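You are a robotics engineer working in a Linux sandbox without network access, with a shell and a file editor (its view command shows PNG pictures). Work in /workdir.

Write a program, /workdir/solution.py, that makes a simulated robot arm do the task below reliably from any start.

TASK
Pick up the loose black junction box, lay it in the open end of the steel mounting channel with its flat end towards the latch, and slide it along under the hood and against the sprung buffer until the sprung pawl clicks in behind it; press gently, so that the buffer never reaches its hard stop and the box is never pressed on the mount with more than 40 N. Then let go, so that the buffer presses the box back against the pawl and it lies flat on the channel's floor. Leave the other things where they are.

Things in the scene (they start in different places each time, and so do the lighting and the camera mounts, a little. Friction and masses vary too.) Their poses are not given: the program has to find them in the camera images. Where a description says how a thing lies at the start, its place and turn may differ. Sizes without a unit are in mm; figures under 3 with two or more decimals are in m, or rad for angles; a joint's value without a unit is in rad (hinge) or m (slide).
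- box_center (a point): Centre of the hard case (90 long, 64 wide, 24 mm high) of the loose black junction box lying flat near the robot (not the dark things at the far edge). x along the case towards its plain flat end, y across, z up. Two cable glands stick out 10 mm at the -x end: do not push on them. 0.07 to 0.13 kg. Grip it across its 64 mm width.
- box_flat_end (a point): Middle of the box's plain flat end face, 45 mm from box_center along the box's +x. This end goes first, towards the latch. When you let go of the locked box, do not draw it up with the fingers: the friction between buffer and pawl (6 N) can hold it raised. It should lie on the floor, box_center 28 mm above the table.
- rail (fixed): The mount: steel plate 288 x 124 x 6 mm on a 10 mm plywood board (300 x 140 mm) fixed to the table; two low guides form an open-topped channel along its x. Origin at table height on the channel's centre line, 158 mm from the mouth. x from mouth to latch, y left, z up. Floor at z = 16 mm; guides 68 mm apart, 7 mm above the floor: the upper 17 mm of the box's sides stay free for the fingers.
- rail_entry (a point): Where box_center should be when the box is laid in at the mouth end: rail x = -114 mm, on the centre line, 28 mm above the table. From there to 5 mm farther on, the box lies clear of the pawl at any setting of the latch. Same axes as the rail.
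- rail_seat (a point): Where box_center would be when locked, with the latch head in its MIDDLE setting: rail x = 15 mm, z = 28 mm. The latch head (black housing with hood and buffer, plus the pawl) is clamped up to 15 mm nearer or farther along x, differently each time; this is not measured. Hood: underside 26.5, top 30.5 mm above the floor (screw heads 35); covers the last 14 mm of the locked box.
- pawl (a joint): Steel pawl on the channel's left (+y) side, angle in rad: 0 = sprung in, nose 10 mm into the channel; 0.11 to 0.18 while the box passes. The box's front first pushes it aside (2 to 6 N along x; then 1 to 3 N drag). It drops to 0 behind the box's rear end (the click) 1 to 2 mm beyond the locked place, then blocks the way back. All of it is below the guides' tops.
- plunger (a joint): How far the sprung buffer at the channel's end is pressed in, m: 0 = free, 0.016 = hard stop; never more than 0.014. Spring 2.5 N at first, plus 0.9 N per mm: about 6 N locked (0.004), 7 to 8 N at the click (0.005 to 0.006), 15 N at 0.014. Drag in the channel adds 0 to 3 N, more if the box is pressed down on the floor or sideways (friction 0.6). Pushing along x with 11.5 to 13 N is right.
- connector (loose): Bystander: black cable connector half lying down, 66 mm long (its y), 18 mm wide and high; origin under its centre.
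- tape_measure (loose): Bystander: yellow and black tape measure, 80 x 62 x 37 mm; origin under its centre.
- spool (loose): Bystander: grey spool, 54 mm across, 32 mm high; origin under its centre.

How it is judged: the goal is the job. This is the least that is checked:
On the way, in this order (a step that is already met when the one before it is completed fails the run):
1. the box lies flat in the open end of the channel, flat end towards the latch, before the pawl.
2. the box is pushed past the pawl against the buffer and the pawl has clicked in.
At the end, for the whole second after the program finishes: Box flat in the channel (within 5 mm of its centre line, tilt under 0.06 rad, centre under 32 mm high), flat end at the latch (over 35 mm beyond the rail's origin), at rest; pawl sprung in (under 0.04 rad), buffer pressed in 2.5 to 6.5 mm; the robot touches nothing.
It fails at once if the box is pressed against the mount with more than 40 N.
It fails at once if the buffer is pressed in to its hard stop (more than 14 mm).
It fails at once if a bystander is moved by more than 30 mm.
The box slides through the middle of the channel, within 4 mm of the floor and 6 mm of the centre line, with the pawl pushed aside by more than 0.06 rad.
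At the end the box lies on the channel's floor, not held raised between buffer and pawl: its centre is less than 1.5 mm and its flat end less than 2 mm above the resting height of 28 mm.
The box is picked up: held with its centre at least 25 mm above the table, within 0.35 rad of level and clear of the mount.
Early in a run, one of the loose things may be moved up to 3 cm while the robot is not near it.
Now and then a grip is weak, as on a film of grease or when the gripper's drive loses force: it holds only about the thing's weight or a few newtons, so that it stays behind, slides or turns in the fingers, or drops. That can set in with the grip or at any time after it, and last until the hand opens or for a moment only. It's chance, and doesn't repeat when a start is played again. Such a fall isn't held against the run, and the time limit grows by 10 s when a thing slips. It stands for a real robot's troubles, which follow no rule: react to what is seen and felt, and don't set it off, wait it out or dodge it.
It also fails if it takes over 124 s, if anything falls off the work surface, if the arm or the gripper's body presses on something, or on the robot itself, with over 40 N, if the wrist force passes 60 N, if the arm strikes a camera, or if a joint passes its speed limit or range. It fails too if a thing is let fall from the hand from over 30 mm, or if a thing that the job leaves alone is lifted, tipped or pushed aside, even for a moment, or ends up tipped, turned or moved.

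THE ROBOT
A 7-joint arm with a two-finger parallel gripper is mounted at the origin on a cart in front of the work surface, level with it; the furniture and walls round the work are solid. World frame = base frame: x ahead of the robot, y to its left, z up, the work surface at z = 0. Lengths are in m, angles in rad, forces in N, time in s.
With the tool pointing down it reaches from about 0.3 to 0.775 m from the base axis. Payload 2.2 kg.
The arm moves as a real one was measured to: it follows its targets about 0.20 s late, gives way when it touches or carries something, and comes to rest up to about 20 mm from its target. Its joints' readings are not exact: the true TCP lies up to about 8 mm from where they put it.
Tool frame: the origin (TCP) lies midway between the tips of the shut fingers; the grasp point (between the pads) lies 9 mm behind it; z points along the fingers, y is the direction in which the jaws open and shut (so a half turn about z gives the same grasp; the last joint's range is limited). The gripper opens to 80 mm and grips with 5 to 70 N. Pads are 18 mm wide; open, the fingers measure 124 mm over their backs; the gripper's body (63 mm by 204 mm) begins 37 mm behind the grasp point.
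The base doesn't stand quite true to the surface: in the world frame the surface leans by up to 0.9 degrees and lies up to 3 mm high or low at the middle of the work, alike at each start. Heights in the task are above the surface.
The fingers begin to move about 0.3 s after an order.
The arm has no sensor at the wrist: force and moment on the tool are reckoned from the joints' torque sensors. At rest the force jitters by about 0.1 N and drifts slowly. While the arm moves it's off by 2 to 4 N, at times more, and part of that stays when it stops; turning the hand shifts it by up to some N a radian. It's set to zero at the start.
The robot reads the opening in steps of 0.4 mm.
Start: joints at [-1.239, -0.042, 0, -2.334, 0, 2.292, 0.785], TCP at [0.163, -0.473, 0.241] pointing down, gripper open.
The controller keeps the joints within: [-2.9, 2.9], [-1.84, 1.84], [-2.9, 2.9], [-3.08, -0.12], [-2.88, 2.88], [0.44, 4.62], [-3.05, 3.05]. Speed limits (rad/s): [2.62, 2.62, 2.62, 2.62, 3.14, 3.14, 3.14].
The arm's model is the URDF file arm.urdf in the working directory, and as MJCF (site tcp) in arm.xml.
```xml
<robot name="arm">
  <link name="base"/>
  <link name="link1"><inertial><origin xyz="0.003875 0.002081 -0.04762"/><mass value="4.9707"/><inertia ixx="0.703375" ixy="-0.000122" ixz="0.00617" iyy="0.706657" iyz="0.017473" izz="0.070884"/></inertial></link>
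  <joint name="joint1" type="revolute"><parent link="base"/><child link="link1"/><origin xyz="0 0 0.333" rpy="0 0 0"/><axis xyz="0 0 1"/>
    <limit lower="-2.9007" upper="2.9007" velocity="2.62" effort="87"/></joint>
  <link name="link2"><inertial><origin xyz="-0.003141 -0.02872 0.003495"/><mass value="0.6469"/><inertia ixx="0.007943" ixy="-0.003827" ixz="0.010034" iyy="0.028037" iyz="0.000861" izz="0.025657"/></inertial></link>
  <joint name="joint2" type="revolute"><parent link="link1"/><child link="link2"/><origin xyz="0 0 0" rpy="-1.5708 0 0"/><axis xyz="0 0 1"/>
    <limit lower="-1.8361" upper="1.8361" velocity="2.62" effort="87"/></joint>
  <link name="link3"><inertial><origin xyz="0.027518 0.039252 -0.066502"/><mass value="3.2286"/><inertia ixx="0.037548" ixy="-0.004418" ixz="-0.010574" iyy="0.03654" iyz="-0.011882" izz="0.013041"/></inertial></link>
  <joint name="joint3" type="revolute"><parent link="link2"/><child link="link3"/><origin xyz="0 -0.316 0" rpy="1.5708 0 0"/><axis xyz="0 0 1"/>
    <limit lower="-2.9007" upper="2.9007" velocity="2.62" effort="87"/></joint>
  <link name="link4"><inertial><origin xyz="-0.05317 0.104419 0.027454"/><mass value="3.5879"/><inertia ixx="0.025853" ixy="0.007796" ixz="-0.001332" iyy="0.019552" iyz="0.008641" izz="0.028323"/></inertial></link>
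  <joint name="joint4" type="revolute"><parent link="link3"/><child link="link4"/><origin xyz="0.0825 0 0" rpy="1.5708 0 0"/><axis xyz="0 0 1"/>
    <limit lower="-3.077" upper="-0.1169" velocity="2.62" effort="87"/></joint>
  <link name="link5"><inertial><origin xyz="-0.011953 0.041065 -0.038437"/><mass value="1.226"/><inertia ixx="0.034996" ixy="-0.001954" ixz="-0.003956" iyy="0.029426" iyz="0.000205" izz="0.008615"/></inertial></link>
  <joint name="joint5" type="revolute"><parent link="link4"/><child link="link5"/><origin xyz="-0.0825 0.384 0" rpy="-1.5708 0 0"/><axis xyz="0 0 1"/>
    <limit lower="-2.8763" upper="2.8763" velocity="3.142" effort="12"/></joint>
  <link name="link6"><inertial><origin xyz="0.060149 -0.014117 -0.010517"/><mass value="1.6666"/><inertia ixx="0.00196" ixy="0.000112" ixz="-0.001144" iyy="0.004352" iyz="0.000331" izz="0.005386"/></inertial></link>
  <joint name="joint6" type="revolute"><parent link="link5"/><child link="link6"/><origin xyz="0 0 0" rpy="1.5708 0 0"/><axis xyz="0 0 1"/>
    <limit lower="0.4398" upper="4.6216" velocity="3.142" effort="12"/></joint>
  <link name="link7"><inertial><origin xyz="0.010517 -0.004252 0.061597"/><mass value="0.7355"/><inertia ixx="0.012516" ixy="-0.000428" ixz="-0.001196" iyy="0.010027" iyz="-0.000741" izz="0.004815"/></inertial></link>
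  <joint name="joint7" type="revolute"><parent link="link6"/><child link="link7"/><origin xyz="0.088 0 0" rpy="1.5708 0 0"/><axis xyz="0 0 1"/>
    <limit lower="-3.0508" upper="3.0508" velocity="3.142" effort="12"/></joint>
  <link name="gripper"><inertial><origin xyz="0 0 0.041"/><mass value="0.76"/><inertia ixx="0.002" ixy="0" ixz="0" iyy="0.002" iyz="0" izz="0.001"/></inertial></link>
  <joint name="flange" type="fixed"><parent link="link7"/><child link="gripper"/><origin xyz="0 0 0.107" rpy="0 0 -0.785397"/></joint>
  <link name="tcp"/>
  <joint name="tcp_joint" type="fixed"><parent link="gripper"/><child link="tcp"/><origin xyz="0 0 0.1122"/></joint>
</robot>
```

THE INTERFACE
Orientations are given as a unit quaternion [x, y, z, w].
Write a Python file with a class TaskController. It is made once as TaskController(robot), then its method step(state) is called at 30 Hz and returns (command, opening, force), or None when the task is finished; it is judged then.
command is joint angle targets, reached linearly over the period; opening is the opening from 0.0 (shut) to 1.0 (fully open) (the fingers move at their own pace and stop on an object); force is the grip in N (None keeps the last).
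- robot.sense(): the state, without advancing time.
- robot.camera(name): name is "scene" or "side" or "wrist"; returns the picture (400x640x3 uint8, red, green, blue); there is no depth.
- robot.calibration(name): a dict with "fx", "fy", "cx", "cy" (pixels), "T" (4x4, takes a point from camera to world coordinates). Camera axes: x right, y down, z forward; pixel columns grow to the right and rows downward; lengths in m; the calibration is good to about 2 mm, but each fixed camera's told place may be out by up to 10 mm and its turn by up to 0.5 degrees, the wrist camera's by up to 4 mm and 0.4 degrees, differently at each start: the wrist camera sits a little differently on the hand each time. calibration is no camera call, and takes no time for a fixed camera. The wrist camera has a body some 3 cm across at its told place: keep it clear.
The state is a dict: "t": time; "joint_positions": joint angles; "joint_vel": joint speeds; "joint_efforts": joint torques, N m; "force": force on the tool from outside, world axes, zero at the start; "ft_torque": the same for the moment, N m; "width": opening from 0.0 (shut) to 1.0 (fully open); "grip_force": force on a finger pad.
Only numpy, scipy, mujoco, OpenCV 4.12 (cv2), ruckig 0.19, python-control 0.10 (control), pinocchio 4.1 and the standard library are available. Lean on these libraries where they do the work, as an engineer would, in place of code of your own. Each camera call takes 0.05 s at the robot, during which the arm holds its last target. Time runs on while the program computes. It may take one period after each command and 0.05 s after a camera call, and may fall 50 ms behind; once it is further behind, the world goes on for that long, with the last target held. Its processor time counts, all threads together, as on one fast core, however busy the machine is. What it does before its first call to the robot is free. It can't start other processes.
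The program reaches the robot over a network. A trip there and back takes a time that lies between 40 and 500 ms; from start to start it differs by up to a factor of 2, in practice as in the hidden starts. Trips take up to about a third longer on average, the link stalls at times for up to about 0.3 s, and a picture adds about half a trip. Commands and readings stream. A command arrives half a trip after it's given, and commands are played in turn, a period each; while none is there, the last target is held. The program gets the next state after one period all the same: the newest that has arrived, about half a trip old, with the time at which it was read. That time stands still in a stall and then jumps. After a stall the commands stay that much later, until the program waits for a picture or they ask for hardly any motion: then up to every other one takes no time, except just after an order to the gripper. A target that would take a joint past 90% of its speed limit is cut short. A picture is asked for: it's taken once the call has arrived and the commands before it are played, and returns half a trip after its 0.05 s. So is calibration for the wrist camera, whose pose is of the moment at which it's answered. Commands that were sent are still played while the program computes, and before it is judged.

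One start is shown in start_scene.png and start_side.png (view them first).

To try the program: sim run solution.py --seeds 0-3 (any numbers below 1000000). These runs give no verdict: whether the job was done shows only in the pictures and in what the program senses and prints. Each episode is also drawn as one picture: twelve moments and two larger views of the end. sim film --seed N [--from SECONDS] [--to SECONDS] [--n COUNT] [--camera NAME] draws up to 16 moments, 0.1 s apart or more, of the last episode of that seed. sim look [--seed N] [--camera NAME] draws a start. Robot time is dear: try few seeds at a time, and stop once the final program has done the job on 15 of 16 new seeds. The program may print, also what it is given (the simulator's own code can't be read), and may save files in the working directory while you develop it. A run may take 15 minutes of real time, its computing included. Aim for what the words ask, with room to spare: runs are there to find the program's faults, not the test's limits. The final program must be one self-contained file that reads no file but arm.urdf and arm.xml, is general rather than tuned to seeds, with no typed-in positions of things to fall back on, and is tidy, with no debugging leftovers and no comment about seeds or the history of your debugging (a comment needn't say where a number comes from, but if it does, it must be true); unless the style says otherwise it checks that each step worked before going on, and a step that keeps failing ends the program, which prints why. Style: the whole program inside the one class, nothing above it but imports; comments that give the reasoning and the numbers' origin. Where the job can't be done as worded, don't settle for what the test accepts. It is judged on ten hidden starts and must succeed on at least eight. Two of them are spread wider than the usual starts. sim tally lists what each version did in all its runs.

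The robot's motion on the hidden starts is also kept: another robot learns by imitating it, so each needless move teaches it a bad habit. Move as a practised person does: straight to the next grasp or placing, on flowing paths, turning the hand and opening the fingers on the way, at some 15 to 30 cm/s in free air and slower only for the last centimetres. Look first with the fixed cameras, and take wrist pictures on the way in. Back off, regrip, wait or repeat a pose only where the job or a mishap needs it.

View /workdir/start_scene.png

View /workdir/start_side.png

```bash
cd /workdir; ls -la; cat arm.xml; sim --help; nproc; python -V
```

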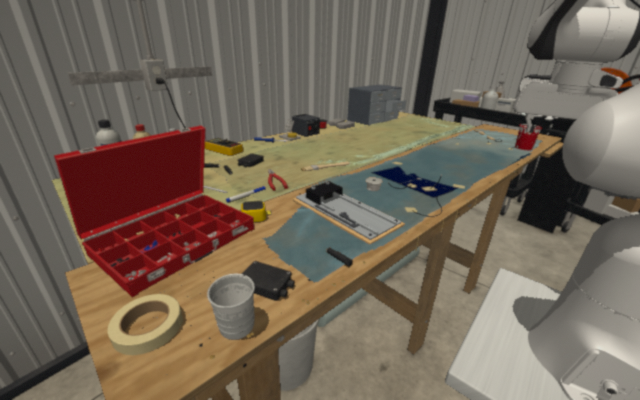

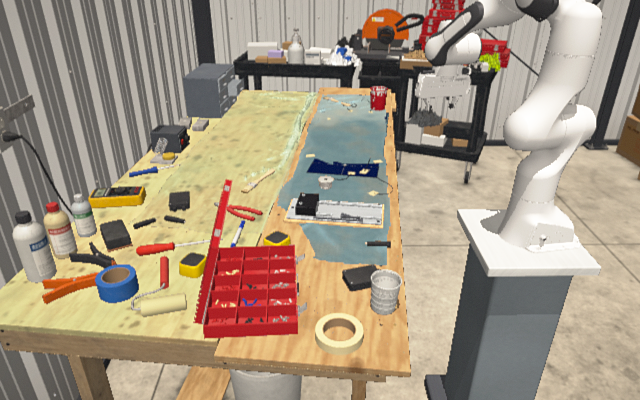

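```text
total 768
drwxr-xr-x  3 agent agent   4096 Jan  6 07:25 .
drwxr-xr-x 23 root  root    4096 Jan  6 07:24 ..
-rw-r--r--  1 agent agent   3568 Jan  1  1970 arm.urdf
-rw-r--r--  1 agent agent   2539 Jan  1  1970 arm.xml
drwxr-xr-x  2 agent agent   4096 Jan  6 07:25 pics
-rw-r--r--  1 agent agent 337812 Jan  1  1970 start_scene.png
-rw-r--r--  1 agent agent 424136 Jan  1  1970 start_side.png
<mujoco model="arm">
  <compiler angle="radian" eulerseq="XYZ"/>
  <worldbody>
    <body name="link1" pos="0 0 0.333" euler="0 0 0">
      <joint name="joint1" axis="0 0 1" range="-2.9007 2.9007" armature="0.159"/>
      <inertial pos="0.003875 0.002081 -0.04762" mass="4.9707" fullinertia="0.703375 0.706657 0.070884 -0.000122 0.00617 0.017473"/>
      <body name="link2" pos="0 0 0" euler="-1.5708 0 0">
        <joint name="joint2" axis="0 0 1" range="-1.8361 1.8361" armature="0.119"/>
        <inertial pos="-0.003141 -0.02872 0.003495" mass="0.6469" fullinertia="0.007943 0.028037 0.025657 -0.003827 0.010034 0.000861"/>
        <body name="link3" pos="0 -0.316 0" euler="1.5708 0 0">
          <joint name="joint3" axis="0 0 1" range="-2.9007 2.9007" armature="0.101"/>
          <inertial pos="0.027518 0.039252 -0.066502" mass="3.2286" fullinertia="0.037548 0.03654 0.013041 -0.004418 -0.010574 -0.011882"/>
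          <body name="link4" pos="0.0825 0 0" euler="1.5708 0 0">
            <joint name="joint4" axis="0 0 1" range="-3.077 -0.1169" armature="0.0946"/>
            <inertial pos="-0.05317 0.104419 0.027454" mass="3.5879" fullinertia="0.025853 0.019552 0.028323 0.007796 -0.001332 0.008641"/>
            <body name="link5" pos="-0.0825 0.384 0" euler="-1.5708 0 0">
              <joint name="joint5" axis="0 0 1" range="-2.8763 2.8763" armature="0.0529"/>
              <inertial pos="-0.011953 0.041065 -0.038437" mass="1.226" fullinertia="0.034996 0.029426 0.008615 -0.001954 -0.003956 0.000205"/>
              <body name="link6" pos="0 0 0" euler="1.5708 0 0">
                <joint name="joint6" axis="0 0 1" range="0.4398 4.6216" armature="0.0323"/>
                <inertial pos="0.060149 -0.014117 -0.010517" mass="1.6666" fullinertia="0.00196 0.004352 0.005386 0.000112 -0.001144 0.000331"/>
                <body name="link7" pos="0.088 0 0" euler="1.5708 0 0">
                  <joint name="joint7" axis="0 0 1" range="-3.0508 3.0508" armature="0.027"/>
                  <inertial pos="0.010517 -0.004252 0.061597" mass="0.7355" fullinertia="0.012516 0.010027 0.004815 -0.000428 -0.001196 -0.000741"/>
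                  <body name="gripper" pos="0 0 0.107" euler="0 0 -0.785397">
                    <inertial pos="0 0 0.041" mass="0.76" diaginertia="0.002 0.002 0.001"/>
                    <site name="tcp" pos="0 0 0.1122"/>
                  </body>
                </body>
              </body>
            </body>
          </body>
        </body>
      </body>
    </body>
  </worldbody>
</mujoco>usage: sim [-h] {run,look,film,tally} ...

positional arguments:
  {run,look,film,tally}

options:
  -h, --help            show this help message and exit
4
Python 3.13.15
```

```bash
cd /workdir; for c in run look film tally; do sim $c --help; done; ls pics; sim look --seed 1; sim look --seed 2 --camera wrist; ls pics
```

```text
usage: sim run [-h] [--seeds SEEDS] [--film] program

positional arguments:
  program

options:
  -h, --help     show this help message and exit
  --seeds SEEDS
  --film
usage: sim look [-h] [--seed SEED] [--camera CAMERA]

options:
  -h, --help       show this help message and exit
  --seed SEED
  --camera CAMERA
usage: sim film [-h] [--seed SEED] [--from START] [--to STOP] [--n N]
                [--camera CAMERA]

options:
  -h, --help       show this help message and exit
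  --seed SEED
  --from START
  --to STOP
  --n N
  --camera CAMERA
usage: sim tally [-h] [program]

positional arguments:
  program

options:
  -h, --help  show this help message and exit
picture: /workdir/pics/look_1.png
picture: /workdir/pics/look_2.png
look_1.png
look_2.png
```

View /workdir/pics/look_1.png

View /workdir/pics/look_2.png

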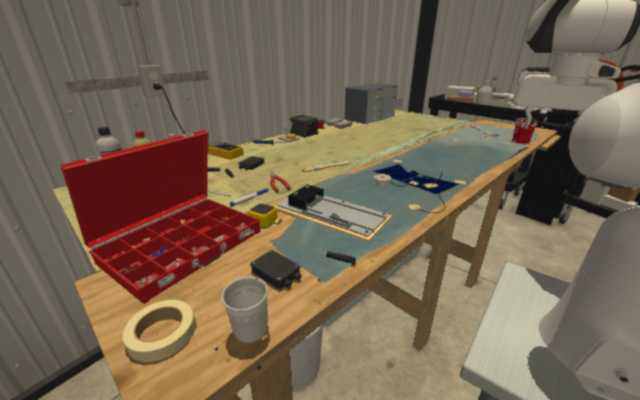

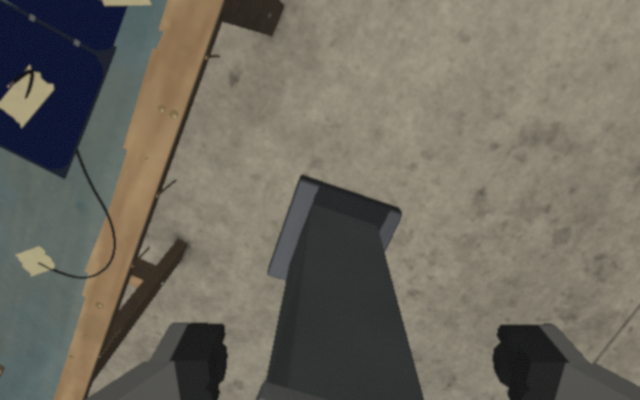

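```bash
cd /workdir; mkdir -p d; cat > probe0.py <<'E'
import numpy as np, pickle, time, os
class TaskController:
    def __init__(s, robot):
        s.r=robot
    def step(s, st):
        r=s.r; D={'st':st}
        print(st)
        for n in ['scene','side','wrist']:
            t=r.sense()['t']
            D[n]=(r.camera(n), r.calibration(n)); print(n, t, r.sense()['t'], D[n][1])
        k=len([f for f in os.listdir('d') if f.startswith('s0_')])
        pickle.dump(D,open('d/s0_%d_%d.pkl'%(k,os.getpid()),'wb'))
        return None
E
time sim run probe0.py --seeds 0-1; ls d pics
```

```text
seed 0: ran (2.75 s)
  peaks (forces smoothed over 0.04 s; joint_speed as a share of its limit): {'wrist_N': 0.08, 'joint_speed': 0.0}
  printed:
    {'t': 0.0, 'joint_positions': array([-1.23910468e+00, -3.85047792e-02,  1.08960326e-04, -2.33801701e+00,
           -1.25046385e-07,  2.29208534e+00,  7.85408866e-01]), 'joint_vel': array([-0.00260851, -0.00151298, -0.00197395, -0.00011682,  0.00135558,
            0.00408329,  0.00046675]), 'joint_efforts': array([  0.22534399, -27.43700813,   0.23859957,  21.66649226,
             0.46391746,   2.54599745,   0.04505181]), 'force': array([0., 0., 0.]), 'ft_torque': array([-0.00274113, -0.00177306, -0.00412309]), 'grip_force': 0.0, 'width': 0.9977142857142857}
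    scene 0.0 0.2667 {'fx': 311.9703515570878, 'fy': 311.9703515570878, 'cx': 319.3446349130653, 'cy': 200.63356170403554, 'T': array([[-0.81289686, -0.25874021,  0.52177793,  0.11875019],
           [-0.58217193,  0.38647923, -0.71533883,  0.50388136],
           [-0.01656941, -0.88526115, -0.46479904,  0.43343278],
           [ 0.        ,  0.        ,  0.        ,  1.        ]])}
    side 0.2667 0.7083 {'fx': 490.3890306357814, 'fy': 490.3890306357814, 'cx': 319.57131890500744, 'cy': 205.91144127927438, 'T': array([[-0.99987304,  0.00465664, -0.01523901,  0.59150119],
           [ 0.01562706,  0.4735442 , -0.88063142,  1.19968433],
           [ 0.00311556, -0.88075775, -0.47355684,  0.73659811],
           [ 0.        ,  0.        ,  0.        ,  1.        ]])}
    wrist 0.7083 1.325 {'fx': 382.00140903813184, 'fy': 382.00140903813184, 'cx': 317.7114598780603, 'cy': 201.8146630310604, 'T': array([[-9.45565095e-01, -3.04364415e-01, -1.15190943e-01,
             1.97564515e-01],
           [-3.25433019e-01,  8.84316936e-01,  3.34778892e-01,
            -5.40368450e-01],
           [-2.94804364e-05,  3.54042172e-01, -9.35229458e-01,
             3.28898115e-01],
           [ 0.00000000e+00,  0.00000000e+00,  0.00000000e+00,
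             1.00000000e+00]])}
seed 1: ran (2.86 s)
  peaks (forces smoothed over 0.04 s; joint_speed as a share of its limit): {'wrist_N': 0.08, 'joint_speed': 0.0}
  printed:
    {'t': 0.0, 'joint_positions': array([-1.23909892e+00, -3.84995013e-02,  1.00928893e-04, -2.33802274e+00,
            1.50179957e-06,  2.29210058e+00,  7.85397483e-01]), 'joint_vel': array([-0.00222533, -0.00053985,  0.00302532,  0.00215003,  0.0016845 ,
            0.00209431,  0.00121746]), 'joint_efforts': array([  0.22956115, -27.40562841,   0.25368495,  21.70384631,
             0.49187012,   2.55804946,   0.04456049]), 'force': array([0., 0., 0.]), 'ft_torque': array([ 0.00406871, -0.00930901,  0.00275417]), 'grip_force': 0.0, 'width': 0.9977142857142857}
    scene 0.0 0.2917 {'fx': 311.9703515570878, 'fy': 311.9703515570878, 'cx': 319.3446349130653, 'cy': 200.63356170403554, 'T': array([[-7.82403181e-01, -2.91931113e-01,  5.50110432e-01,
             1.36637037e-01],
           [-6.22772218e-01,  3.66528452e-01, -6.91239220e-01,
             5.23440394e-01],
           [ 1.63109577e-04, -8.83421258e-01, -4.68579613e-01,
             4.32148533e-01],
           [ 0.00000000e+00,  0.00000000e+00,  0.00000000e+00,
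             1.00000000e+00]])}
    side 0.2917 0.7583 {'fx': 490.3890306357814, 'fy': 490.3890306357814, 'cx': 319.57131890500744, 'cy': 205.91144127927438, 'T': array([[-0.99949817,  0.009523  , -0.03021127,  0.60947894],
           [ 0.03103707,  0.48509677, -0.8739095 ,  1.20414822],
           [ 0.00633315, -0.87440862, -0.4851489 ,  0.76008818],
           [ 0.        ,  0.        ,  0.        ,  1.        ]])}
    wrist 0.7583 1.4417 {'fx': 382.00140903813184, 'fy': 382.00140903813184, 'cx': 317.7114598780603, 'cy': 201.8146630310604, 'T': array([[-9.45565219e-01, -3.04364078e-01, -1.15190819e-01,
             1.97566370e-01],
           [-3.25432659e-01,  8.84317039e-01,  3.34778971e-01,
            -5.40367504e-01],
           [-2.94889741e-05,  3.54042206e-01, -9.35229445e-01,
             3.28893514e-01],
           [ 0.00000000e+00,  0.00000000e+00,  0.00000000e+00,
             1.00000000e+00]])}
2 run
d:
s0_0_970.pkl
s0_1_969.pkl

pics:
look_1.png
look_2.png

real	0m10.772s
user	0m0.058s
sys	0m0.008s
```

```bash
cd /workdir; sed -i "s/        print(st)//; s/; print(n, t, r.sense()\['t'\], D\[n\]\[1\])/; print(n,r.sense()['t']-t)/; s/^        k=len.*/        k=D['scene'][1]['T'][0,3]; print(k)/; s/'d\/s0_%d_%d.pkl'%(k,os.getpid())/'d\/s0_%.5f.pkl'%k/" probe0.py; mv d/s0_0_970.pkl d/st_0.pkl;  mv d/s0_1_969.pkl d/st_1.pkl; sim run probe0.py --seeds 2-13 > o.txt; grep -v peaks o.txt | tr '\n' ' '
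cat > ren.py <<'E'
import re,os
t=open('o.txt').read()
for m in re.finditer(r'seed (\d+):.*?\n    (0\.\d+)\n',t,re.S):
    os.rename('d/s0_%.5f.pkl'%float(m[2]),'d/st_%s.pkl'%m[1])
E
python ren.py
cat > top.py <<'E'
import numpy as np,cv2,pickle,sys
def rect(img,c,x0,x1,y0,y1,z,res):
    xs=np.arange(x1,x0,-res); ys=np.arange(y1,y0,-res)
    Y,X=np.meshgrid(ys,xs); P=np.stack([X,Y,np.full_like(X,z)],-1)
    T=c['T']; p=(P-T[:3,3])@T[:3,:3]
    u=c['fx']*p[...,0]/p[...,2]+c['cx']; v=c['fy']*p[...,1]/p[...,2]+c['cy']
    return cv2.remap(img,u.astype('f4'),v.astype('f4'),cv2.INTER_CUBIC)
if __name__=='__main__':
  for cam in ['scene','side']:
    ims=[]
    for s in range(12):
        D=pickle.load(open(f'd/st_{s}.pkl','rb'))
        ims.append(rect(*D[cam],0.3,0.8,-0.3,0.5,0.016,0.0016))
    cv2.imwrite(f'pics/top_{cam}.png',np.vstack([np.hstack(ims[i:i+3]) for i in range(0,12,3)])[...,::-1])
E
python top.py
```

View /workdir/pics/top_scene.png

View /workdir/pics/top_side.png

```text
seed 2: ran (2.83 s)   printed:     scene 0.2917     side 0.40829999999999994     wrist 0.7     0.11285963247168072 seed 3: ran (3.4 s)   printed:     scene 0.3833     side 0.6334     wrist 0.8916000000000002     0.12376851903521462 seed 4: ran (2.8 s)   printed:     scene 0.3167     side 0.3833     wrist 0.6333     0.13000830138177194 seed 5: ran (3.54 s)   printed:     scene 0.5083     side 0.6000000000000001     wrist 0.9334     0.12755717518291243 seed 6: ran (2.68 s)   printed:     scene 0.25     side 0.3167     wrist 0.7166000000000001     0.1377157005246805 seed 7: ran (2.98 s)   printed:     scene 0.325     side 0.4833     wrist 0.7417     0.10368382383566573 seed 8: ran (3.11 s)   printed:     scene 0.375     side 0.5083     wrist 0.7917000000000001     0.10639170652851015 seed 9: ran (3.13 s)   printed:     scene 0.3583     side 0.49169999999999997     wrist 0.7917     0.11282562797098965 seed 10: ran (2.79 s)   printed:     scene 0.2833     side 0.38339999999999996     wrist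 0.725     0.10550772896957014 seed 11: ran (3.36 s)   printed:     scene 0.4083     side 0.575     wrist 0.9     0.10554109975950199 seed 12: ran (2.93 s)   printed:     scene 0.2917     side 0.43329999999999996     wrist 0.7917     0.13444315843508295 seed 13: ran (3.32 s)   printed:     scene 0.3583     side 0.5584     wrist 0.9     0.12128889480192431 12 run
```

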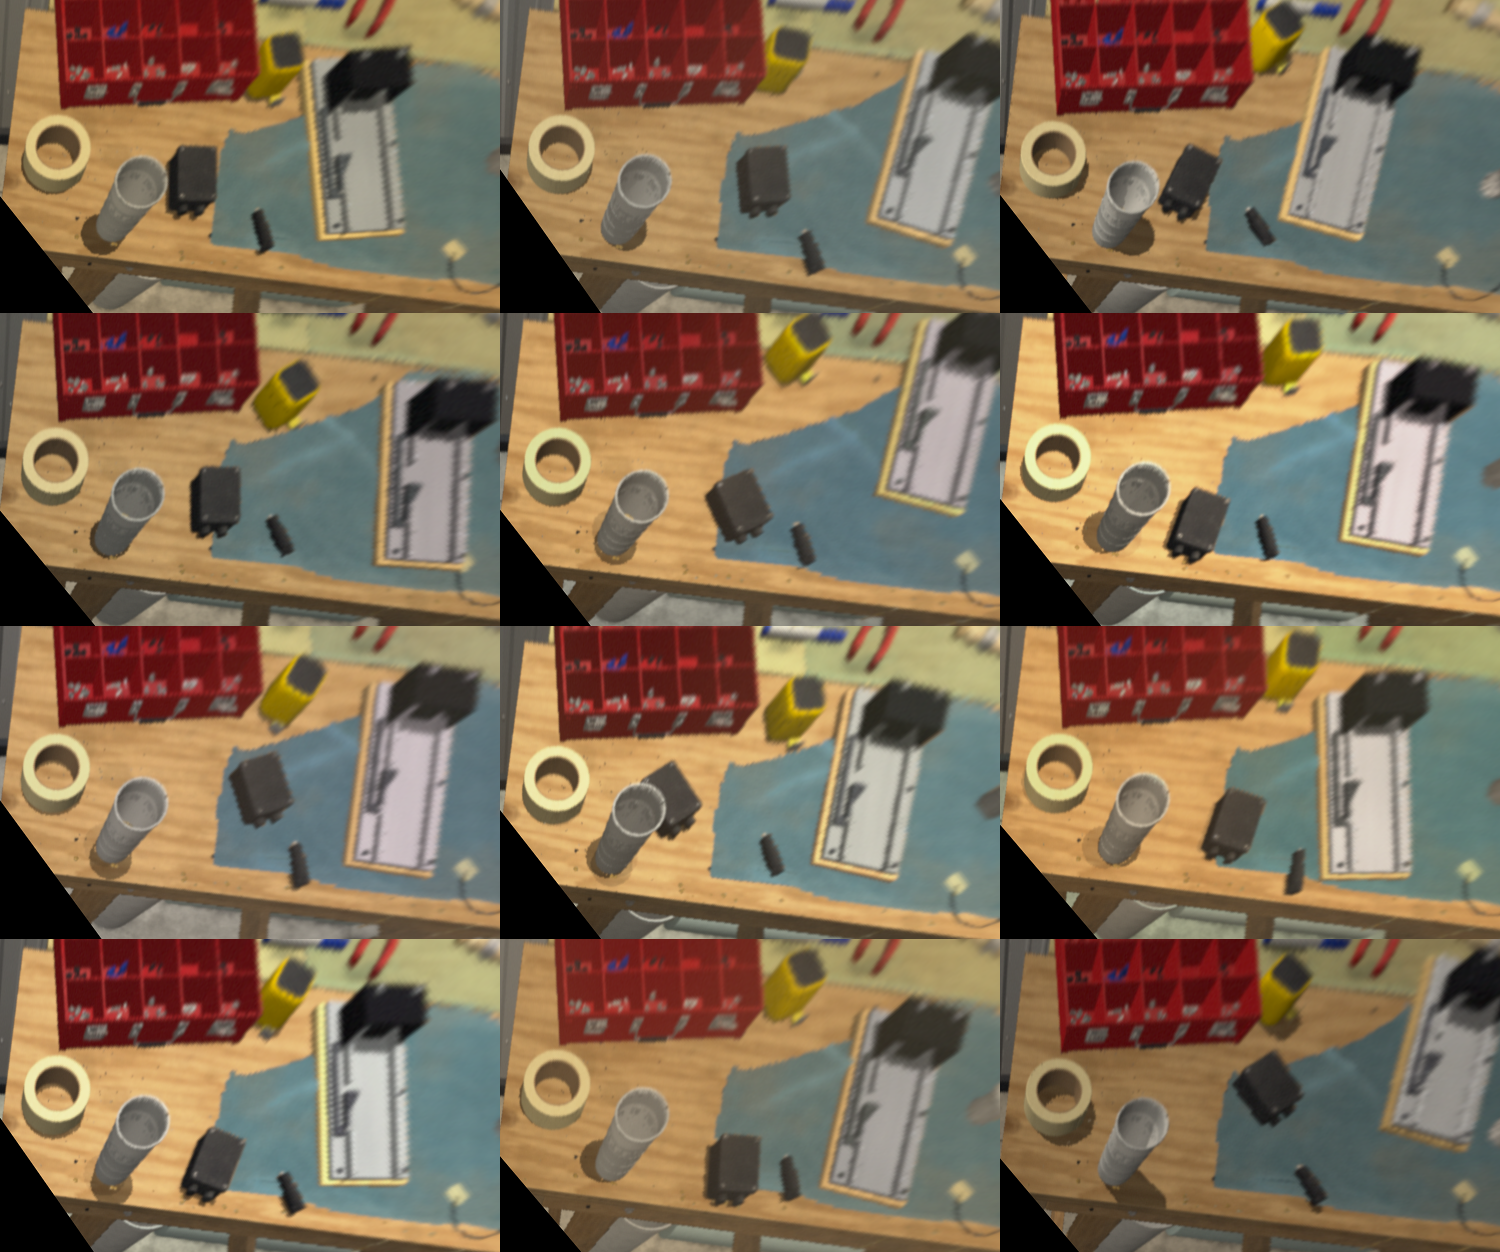

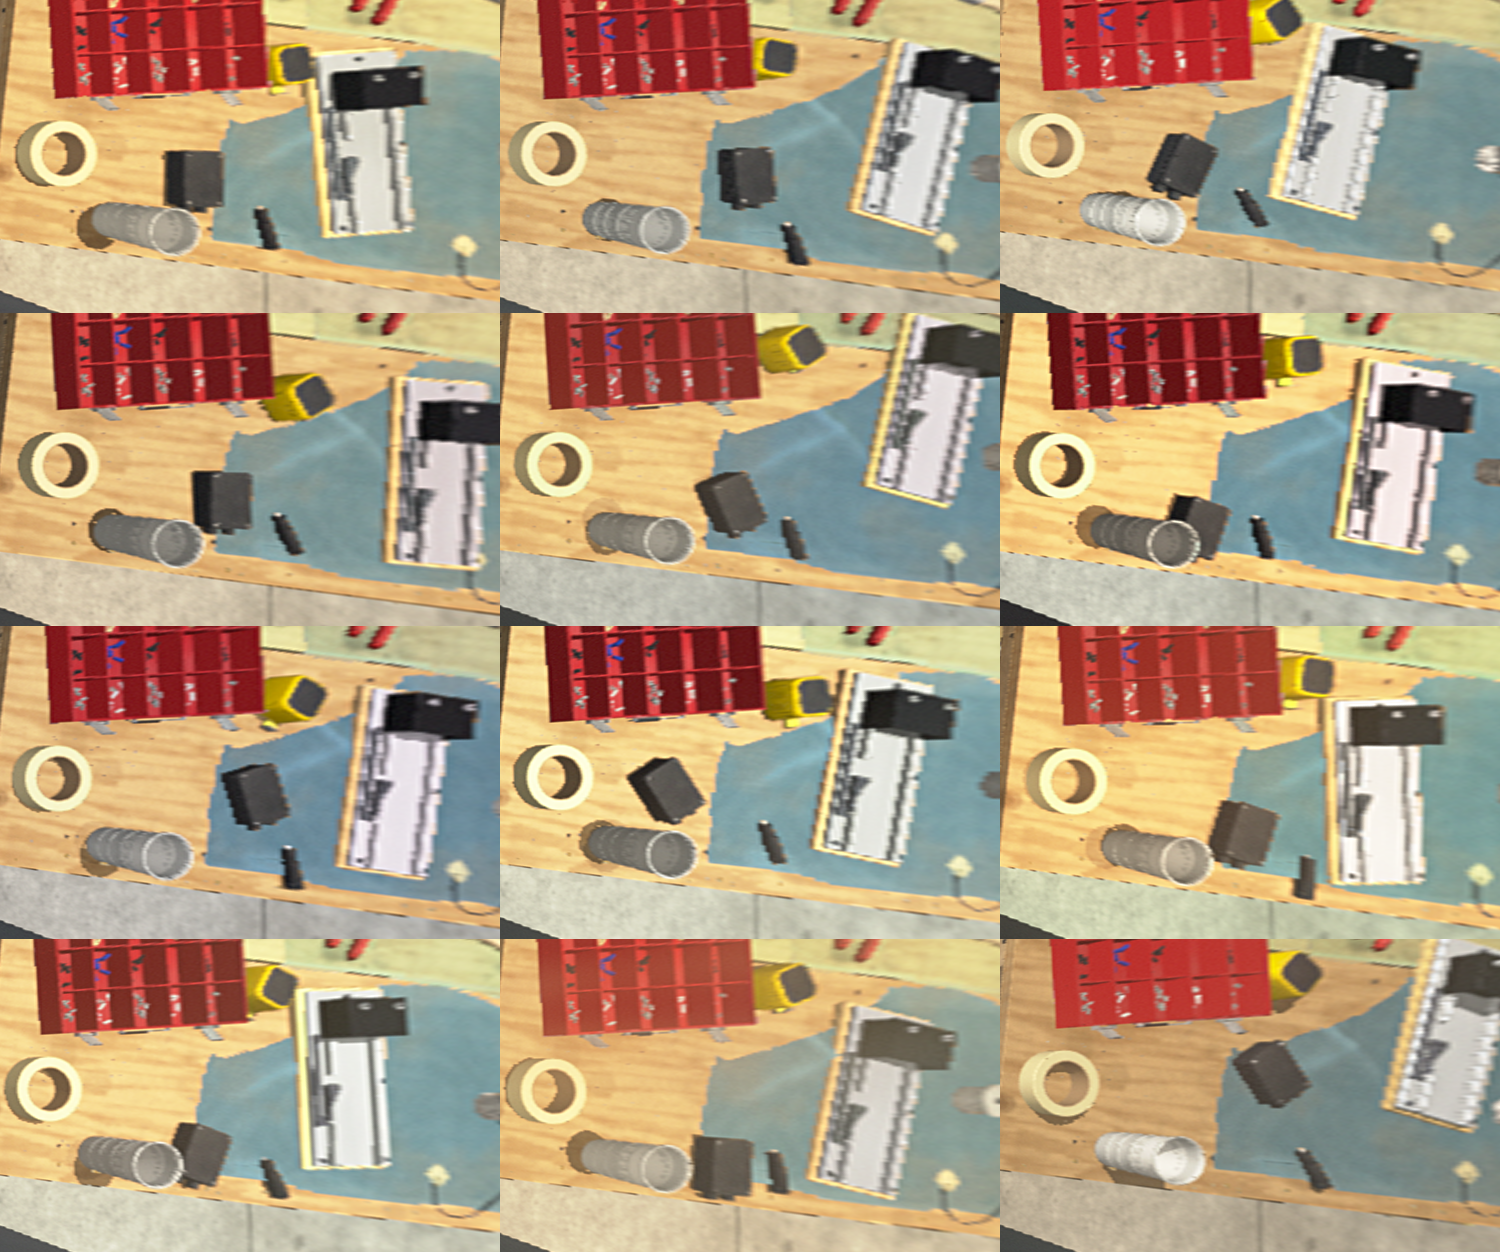

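```bash
cd /workdir; cat > base.py <<'E'
import numpy as np, pickle, mujoco, os
from scipy.spatial.transform import Rotation as Rot
class Kin:
    def __init__(s):
        s.m=mujoco.MjModel.from_xml_path('arm.xml'); s.d=mujoco.MjData(s.m)
    def fk(s,q):
        s.d.qpos[:]=q; mujoco.mj_kinematics(s.m,s.d); mujoco.mj_comPos(s.m,s.d)
        T=np.eye(4); T[:3,:3]=s.d.site_xmat[0].reshape(3,3); T[:3,3]=s.d.site_xpos[0]; return T
    def jac(s,q):
        s.fk(q); J=np.zeros((6,7)); mujoco.mj_jacSite(s.m,s.d,J[:3],J[3:],0); return J
    def ik(s,p,yaw,q):
        q=q.copy(); R=Rot.from_euler('z',yaw).as_matrix()@np.diag([1,-1,-1.])
        for i in range(8):
            T=s.fk(q); J=s.jac(q); e=np.r_[p-T[:3,3],Rot.from_matrix(R@T[:3,:3].T).as_rotvec(),-q[2]]
            q+=np.linalg.solve(np.vstack([J,np.eye(7)[2]]),e)
        return q
E
cat base.py > probe1.py; cat >> probe1.py <<'E'
class TaskController:
    def __init__(s, robot):
        s.r=robot; s.k=Kin(); s.g=s.run(); s.log=[]; s.pics=[]; s.op=1.
    def step(s, st):
        s.st=st
        try: q=next(s.g)
        except StopIteration:
            pickle.dump((s.log,s.pics),open('d/sv.pkl','wb')); return None
        s.log.append((st,q.copy(),s.op)); return q,s.op,40
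    def go(s,p,yaw,v=0.2,wait=1.0):
        p=np.array(p); n=int(max(np.linalg.norm(p-s.p)/v*1.5,0.8)*30); p0,y0=s.p,s.yaw
        for i in range(1,n+1):
            u=i/n; u=u**3*(10-15*u+6*u*u)
            s.q=s.k.ik(p0+(p-p0)*u,y0+(yaw-y0)*u,s.q); yield s.q
        s.p,s.yaw=p,yaw
        for i in range(int(wait*30)): yield s.q
    def pic(s):
        im=s.r.camera('wrist'); st=s.r.sense(); c=s.r.calibration('wrist'); s.pics.append((im,c,st))
        T=s.k.fk(st['joint_positions']); print(np.round((T[:3,3]-s.p)*1e3,1),np.round(s.q-st['joint_positions'],4),st['force'].round(1))
        print(np.round(np.linalg.inv(T)@c['T'],5)[:3].ravel())
    def run(s):
        s.q=s.st['joint_positions'].copy(); T=s.k.fk(s.q); s.p=T[:3,3]; s.yaw=np.arctan2(T[1,0],T[0,0])
        for p,yaw in [((.55,-.11,.25),-.12),((.62,-.12,.12),-.12),((.55,-.11,.09),-.12),((.47,-.10,.07),-.12),((.47,-.10,.14),-.12),((.55,-.11,.12),-1.),((.46,.18,.16),-.3),((.46,.17,.10),-.3),((.44,.28,.2),0)]:
            yield from s.go(p,yaw); s.pic()
        s.op=0.
        for i in range(45): yield s.q
        s.pic()
E
sim run probe1.py --seeds 5; cp d/sv.pkl d/sv5.pkl; python -c "
import pickle,numpy as np,cv2
L,P=pickle.load(open('d/sv5.pkl','rb'))
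cv2.imwrite('pics/a.png',np.vstack([np.hstack([p[0] for p in P[i:i+2]]) for i in range(0,6,2)])[...,::-1])
cv2.imwrite('pics/b.png',np.vstack([np.hstack([p[0] for p in P[i:i+2]]) for i in range(6,10,2)])[...,::-1])"
```

View /workdir/pics/a.png

View /workdir/pics/b.png

```text
seed 5: ran (33.84 s)
  peaks (forces smoothed over 0.04 s; joint_speed as a share of its limit): {'wrist_N': 1.33, 'joint_speed': 0.58}
  printed:
    [-5.3  0.5 -6.1] [ 0.0063  0.0083 -0.0053  0.0292 -0.     -0.0245 -0.0145] [-0.4 -2.8  1.5]
    [-3.3000e-04 -9.3783e-01 -3.4709e-01  7.6520e-02  1.0000e+00 -3.0000e-04
     -1.4000e-04 -1.0770e-02  3.0000e-05 -3.4709e-01  9.3783e-01 -9.1530e-02]
    [-7.6  0.5 -4.3] [ 0.007   0.0047 -0.0053  0.0174 -0.      0.0032 -0.0083] [-1.7 -2.6 -0.4]
    [-3.1000e-04 -9.3783e-01 -3.4710e-01  7.6520e-02  1.0000e+00 -2.8000e-04
     -1.3000e-04 -1.0780e-02  2.0000e-05 -3.4710e-01  9.3783e-01 -9.1520e-02]
    [ 1.5  2.3 -8.7] [ 0.0008 -0.0283 -0.0048 -0.0248 -0.      0.0202 -0.0145] [-0.1 -2.1  0.3]
    [-3.3000e-04 -9.3783e-01 -3.4710e-01  7.6520e-02  1.0000e+00 -3.0000e-04
     -1.4000e-04 -1.0780e-02  3.0000e-05 -3.4710e-01  9.3783e-01 -9.1530e-02]
    [ 1.3  3.3 -8.1] [-0.0071 -0.0281 -0.0001 -0.0229 -0.      0.0197 -0.0197] [-0.2 -3.4 -1.5]
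    [-3.3000e-04 -9.3783e-01 -3.4709e-01  7.6520e-02  1.0000e+00 -3.0000e-04
     -1.4000e-04 -1.0770e-02  3.0000e-05 -3.4709e-01  9.3783e-01 -9.1530e-02]
    [ 3.   2.9 -7.4] [-0.0071 -0.0243 -0.0001 -0.0091 -0.     -0.0114 -0.0195] [-0.9 -2.6  0.2]
    [-3.1000e-04 -9.3783e-01 -3.4710e-01  7.6520e-02  1.0000e+00 -2.8000e-04
     -1.3000e-04 -1.0780e-02  2.0000e-05 -3.4710e-01  9.3783e-01 -9.1530e-02]
    [-5.7 -1.9 -4.9] [ 0.0047  0.0024  0.0005  0.0218 -0.     -0.0223  0.0173] [-0.3 -1.   0.9]
    [-3.2000e-04 -9.3784e-01 -3.4708e-01  7.6520e-02  1.0000e+00 -2.9000e-04
     -1.5000e-04 -1.0780e-02  4.0000e-05 -3.4708e-01  9.3784e-01 -9.1540e-02]
    [ 3.2  0.9 -9.4] [ 0.0062 -0.0298 -0.0054 -0.0103 -0.     -0.0166 -0.0146] [-0.7 -2.3 -0. ]
    [-3.2000e-04 -9.3783e-01 -3.4709e-01  7.6520e-02  1.0000e+00 -2.9000e-04
     -1.4000e-04 -1.0780e-02  3.0000e-05 -3.4709e-01  9.3783e-01 -9.1530e-02]
    [-6.   0.7 -4. ] [-0.0053 -0.0044 -0.0003  0.0013 -0.      0.0166 -0.0187] [-0.9 -1.7  1.1]
    [-3.2000e-04 -9.3783e-01 -3.4709e-01  7.6520e-02  1.0000e+00 -2.9000e-04
     -1.4000e-04 -1.0780e-02  3.0000e-05 -3.4709e-01  9.3783e-01 -9.1530e-02]
    [-2.1 -0.6 -8.1] [ 0.0015 -0.0091 -0.0026  0.013  -0.     -0.0225 -0.0158] [-1.3 -3.1 -0.1]
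    [-3.2000e-04 -9.3783e-01 -3.4709e-01  7.6520e-02  1.0000e+00 -2.9000e-04
     -1.4000e-04 -1.0780e-02  3.0000e-05 -3.4709e-01  9.3783e-01 -9.1530e-02]
    [-2.1 -0.6 -8.1] [ 0.0015 -0.0091 -0.0026  0.013  -0.     -0.0225 -0.0158] [-1.4 -3.  -0. ]
    [-3.0000e-04 -9.3783e-01 -3.4709e-01  7.6520e-02  1.0000e+00 -2.8000e-04
     -1.3000e-04 -1.0780e-02  2.0000e-05 -3.4709e-01  9.3783e-01 -9.1530e-02]
seed 5 drawn, picture: /workdir/pics/film_15_5.png
1 run
```

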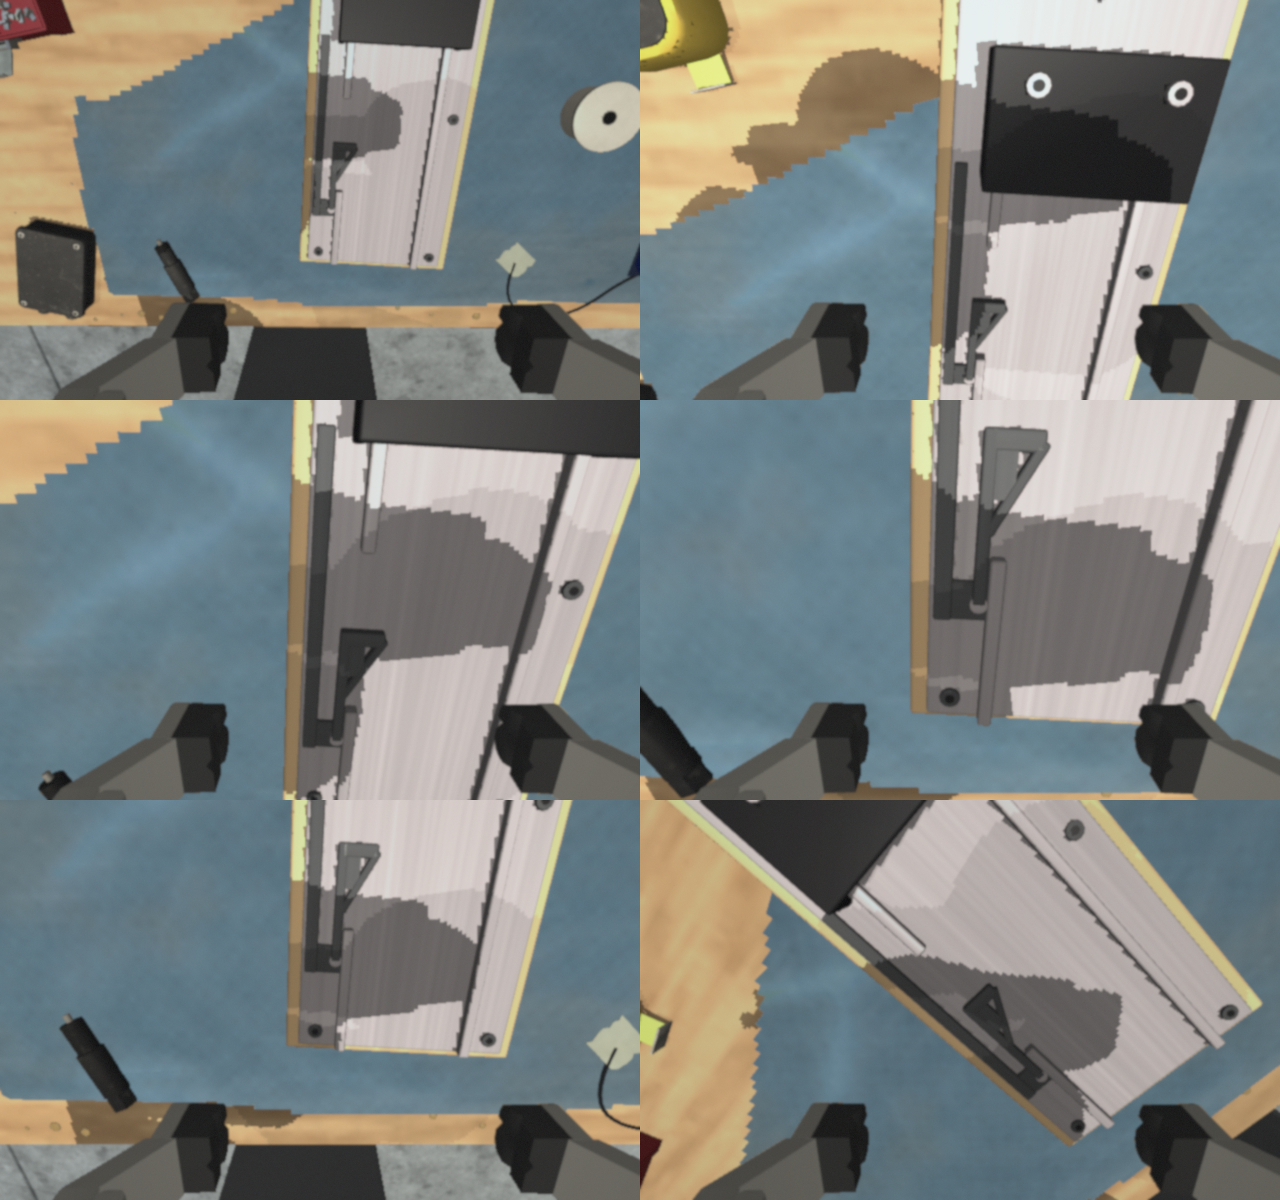

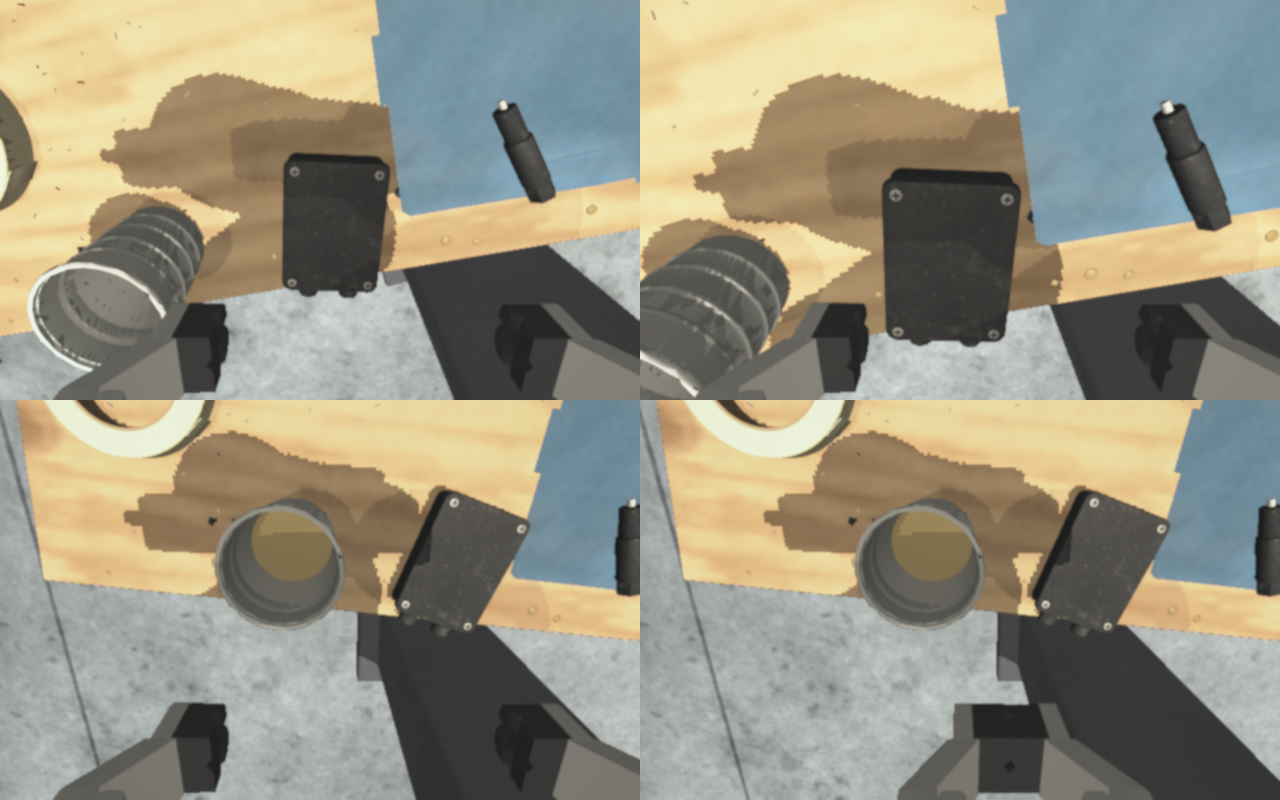

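```bash
cd /workdir; python -c "import matplotlib; print(matplotlib.__version__)"; cat > plot.py <<'E'
import numpy as np,cv2
def plot(rows,fn,W=1500,H=170):
    out=[]; col=[(200,0,0),(0,140,0),(0,0,220),(0,0,0),(200,0,200),(0,160,200),(120,120,120)]
    for name,series in rows:
        im=np.full((H,W,3),255,'u1'); x0=min(np.min(s[0]) for s in series); x1=max(np.max(s[0]) for s in series)
        y0=min(np.min(s[1]) for s in series); y1=max(np.max(s[1]) for s in series)+1e-9
        X=lambda x:(50+(x-x0)/(x1-x0)*(W-60)); Y=lambda y:(H-12-(y-y0)/(y1-y0)*(H-20))
        for t in np.arange(np.ceil(x0),x1): cv2.line(im,(int(X(t)),0),(int(X(t)),H),(230,230,230)); cv2.putText(im,'%d'%t,(int(X(t)),H-2),0,.3,(0,0,0))
        for y in np.linspace(y0,y1,5): cv2.putText(im,'%.3g'%y,(0,int(Y(y))+3),0,.35,(0,0,0)); cv2.line(im,(50,int(Y(y))),(W,int(Y(y))),(240,240,240))
        if y0<0<y1: cv2.line(im,(50,int(Y(0))),(W,int(Y(0))),(170,170,170))
        for s,c in zip(series,col): cv2.polylines(im,[np.c_[X(np.array(s[0])),Y(np.array(s[1]))].astype('i4')],False,c,1,cv2.LINE_AA)
        cv2.putText(im,name,(60,14),0,.5,(0,0,0)); im[-1]=0; out.append(im)
    cv2.imwrite(fn,np.vstack(out)[...,::-1])
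E
python -c "
import pickle,numpy as np
from plot import *
L,P=pickle.load(open('d/sv5.pkl','rb'))
t=np.array([l[0]['t'] for l in L]);q=np.array([l[0]['joint_positions'] for l in L]);c=np.array([l[1] for l in L]);F=np.array([l[0]['force'] for l in L])
print(np.round(np.diff(t)[:150],3))
n=np.arange(len(t))/30
rows=[]
for j in [0,1,3,5,6]:
  rows.append(('j%d cmd(k-9)-q, vel/10'%j,[(n[9:],c[:-9,j]-q[9:,j]),(n[1:],np.clip(np.diff(c[:,j])*3,-.04,.04)),(n,np.clip([l[0]['joint_vel'][j]/10 for l in L],-.04,.04))]))
rows.append(('F',[(n,F[:,i]) for i in range(3)]))
plot(rows,'pics/p.png',H=200)
print([round(l[0]['width'],3) for l in L[-45:]])
print(np.std(q[-20:],0))
"
```

View /workdir/pics/p.png

```text
3.11.2
[0.    0.    0.    0.    0.    0.033 0.033 0.033 0.017 0.    0.    0.
 0.    0.    0.    0.25  0.033 0.025 0.025 0.033 0.033 0.017 0.017 0.033
 0.033 0.083 0.033 0.025 0.033 0.033 0.033 0.033 0.033 0.033 0.042 0.033
 0.033 0.025 0.033 0.033 0.025 0.025 0.033 0.033 0.042 0.033 0.033 0.033
 0.033 0.033 0.033 0.033 0.033 0.05  0.033 0.033 0.017 0.025 0.033 0.033
 0.033 0.033 0.033 0.033 0.033 0.008 0.058 0.025 0.033 0.033 0.067 0.033
 0.025 0.025 0.033 0.033 0.05  0.033 0.033 0.008 0.    0.033 0.033 0.033
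 0.058 0.033 0.025 0.    0.025 0.033 0.033 0.092 0.033 0.025 0.033 0.033
 0.025 0.033 0.033 0.05  0.033 0.033 0.033 0.033 0.033 0.05  0.033 0.033
 0.017 0.    0.033 0.033 0.033 0.075 0.033 0.008 0.017 0.008 0.058 0.092
 0.033 0.033 0.033 0.033 0.017 0.033 0.033 0.033 0.025 0.033 0.033 0.058
 0.033 0.033 0.017 0.033 0.033 0.042 0.033 0.033 0.033 0.033 0.033 0.033
 0.008 0.033 0.033 0.033 0.067 1.008]
[0.998, 0.998, 0.998, 0.998, 0.998, 0.998, 0.998, 0.998, 0.998, 0.998, 0.998, 0.998, 0.998, 0.998, 0.998, 0.998, 0.998, 0.998, 0.998, 0.998, 0.998, 0.998, 0.959, 0.925, 0.877, 0.834, 0.795, 0.742, 0.704, 0.66, 0.631, 0.617, 0.578, 0.535, 0.496, 0.434, 0.39, 0.328, 0.289, 0.246, 0.217, 0.174, 0.135, 0.092, 0.092]
[4.74873676e-06 4.95739492e-06 3.73012459e-06 3.37545910e-06
 5.30429156e-06 5.21805466e-06 5.75302790e-06]
```

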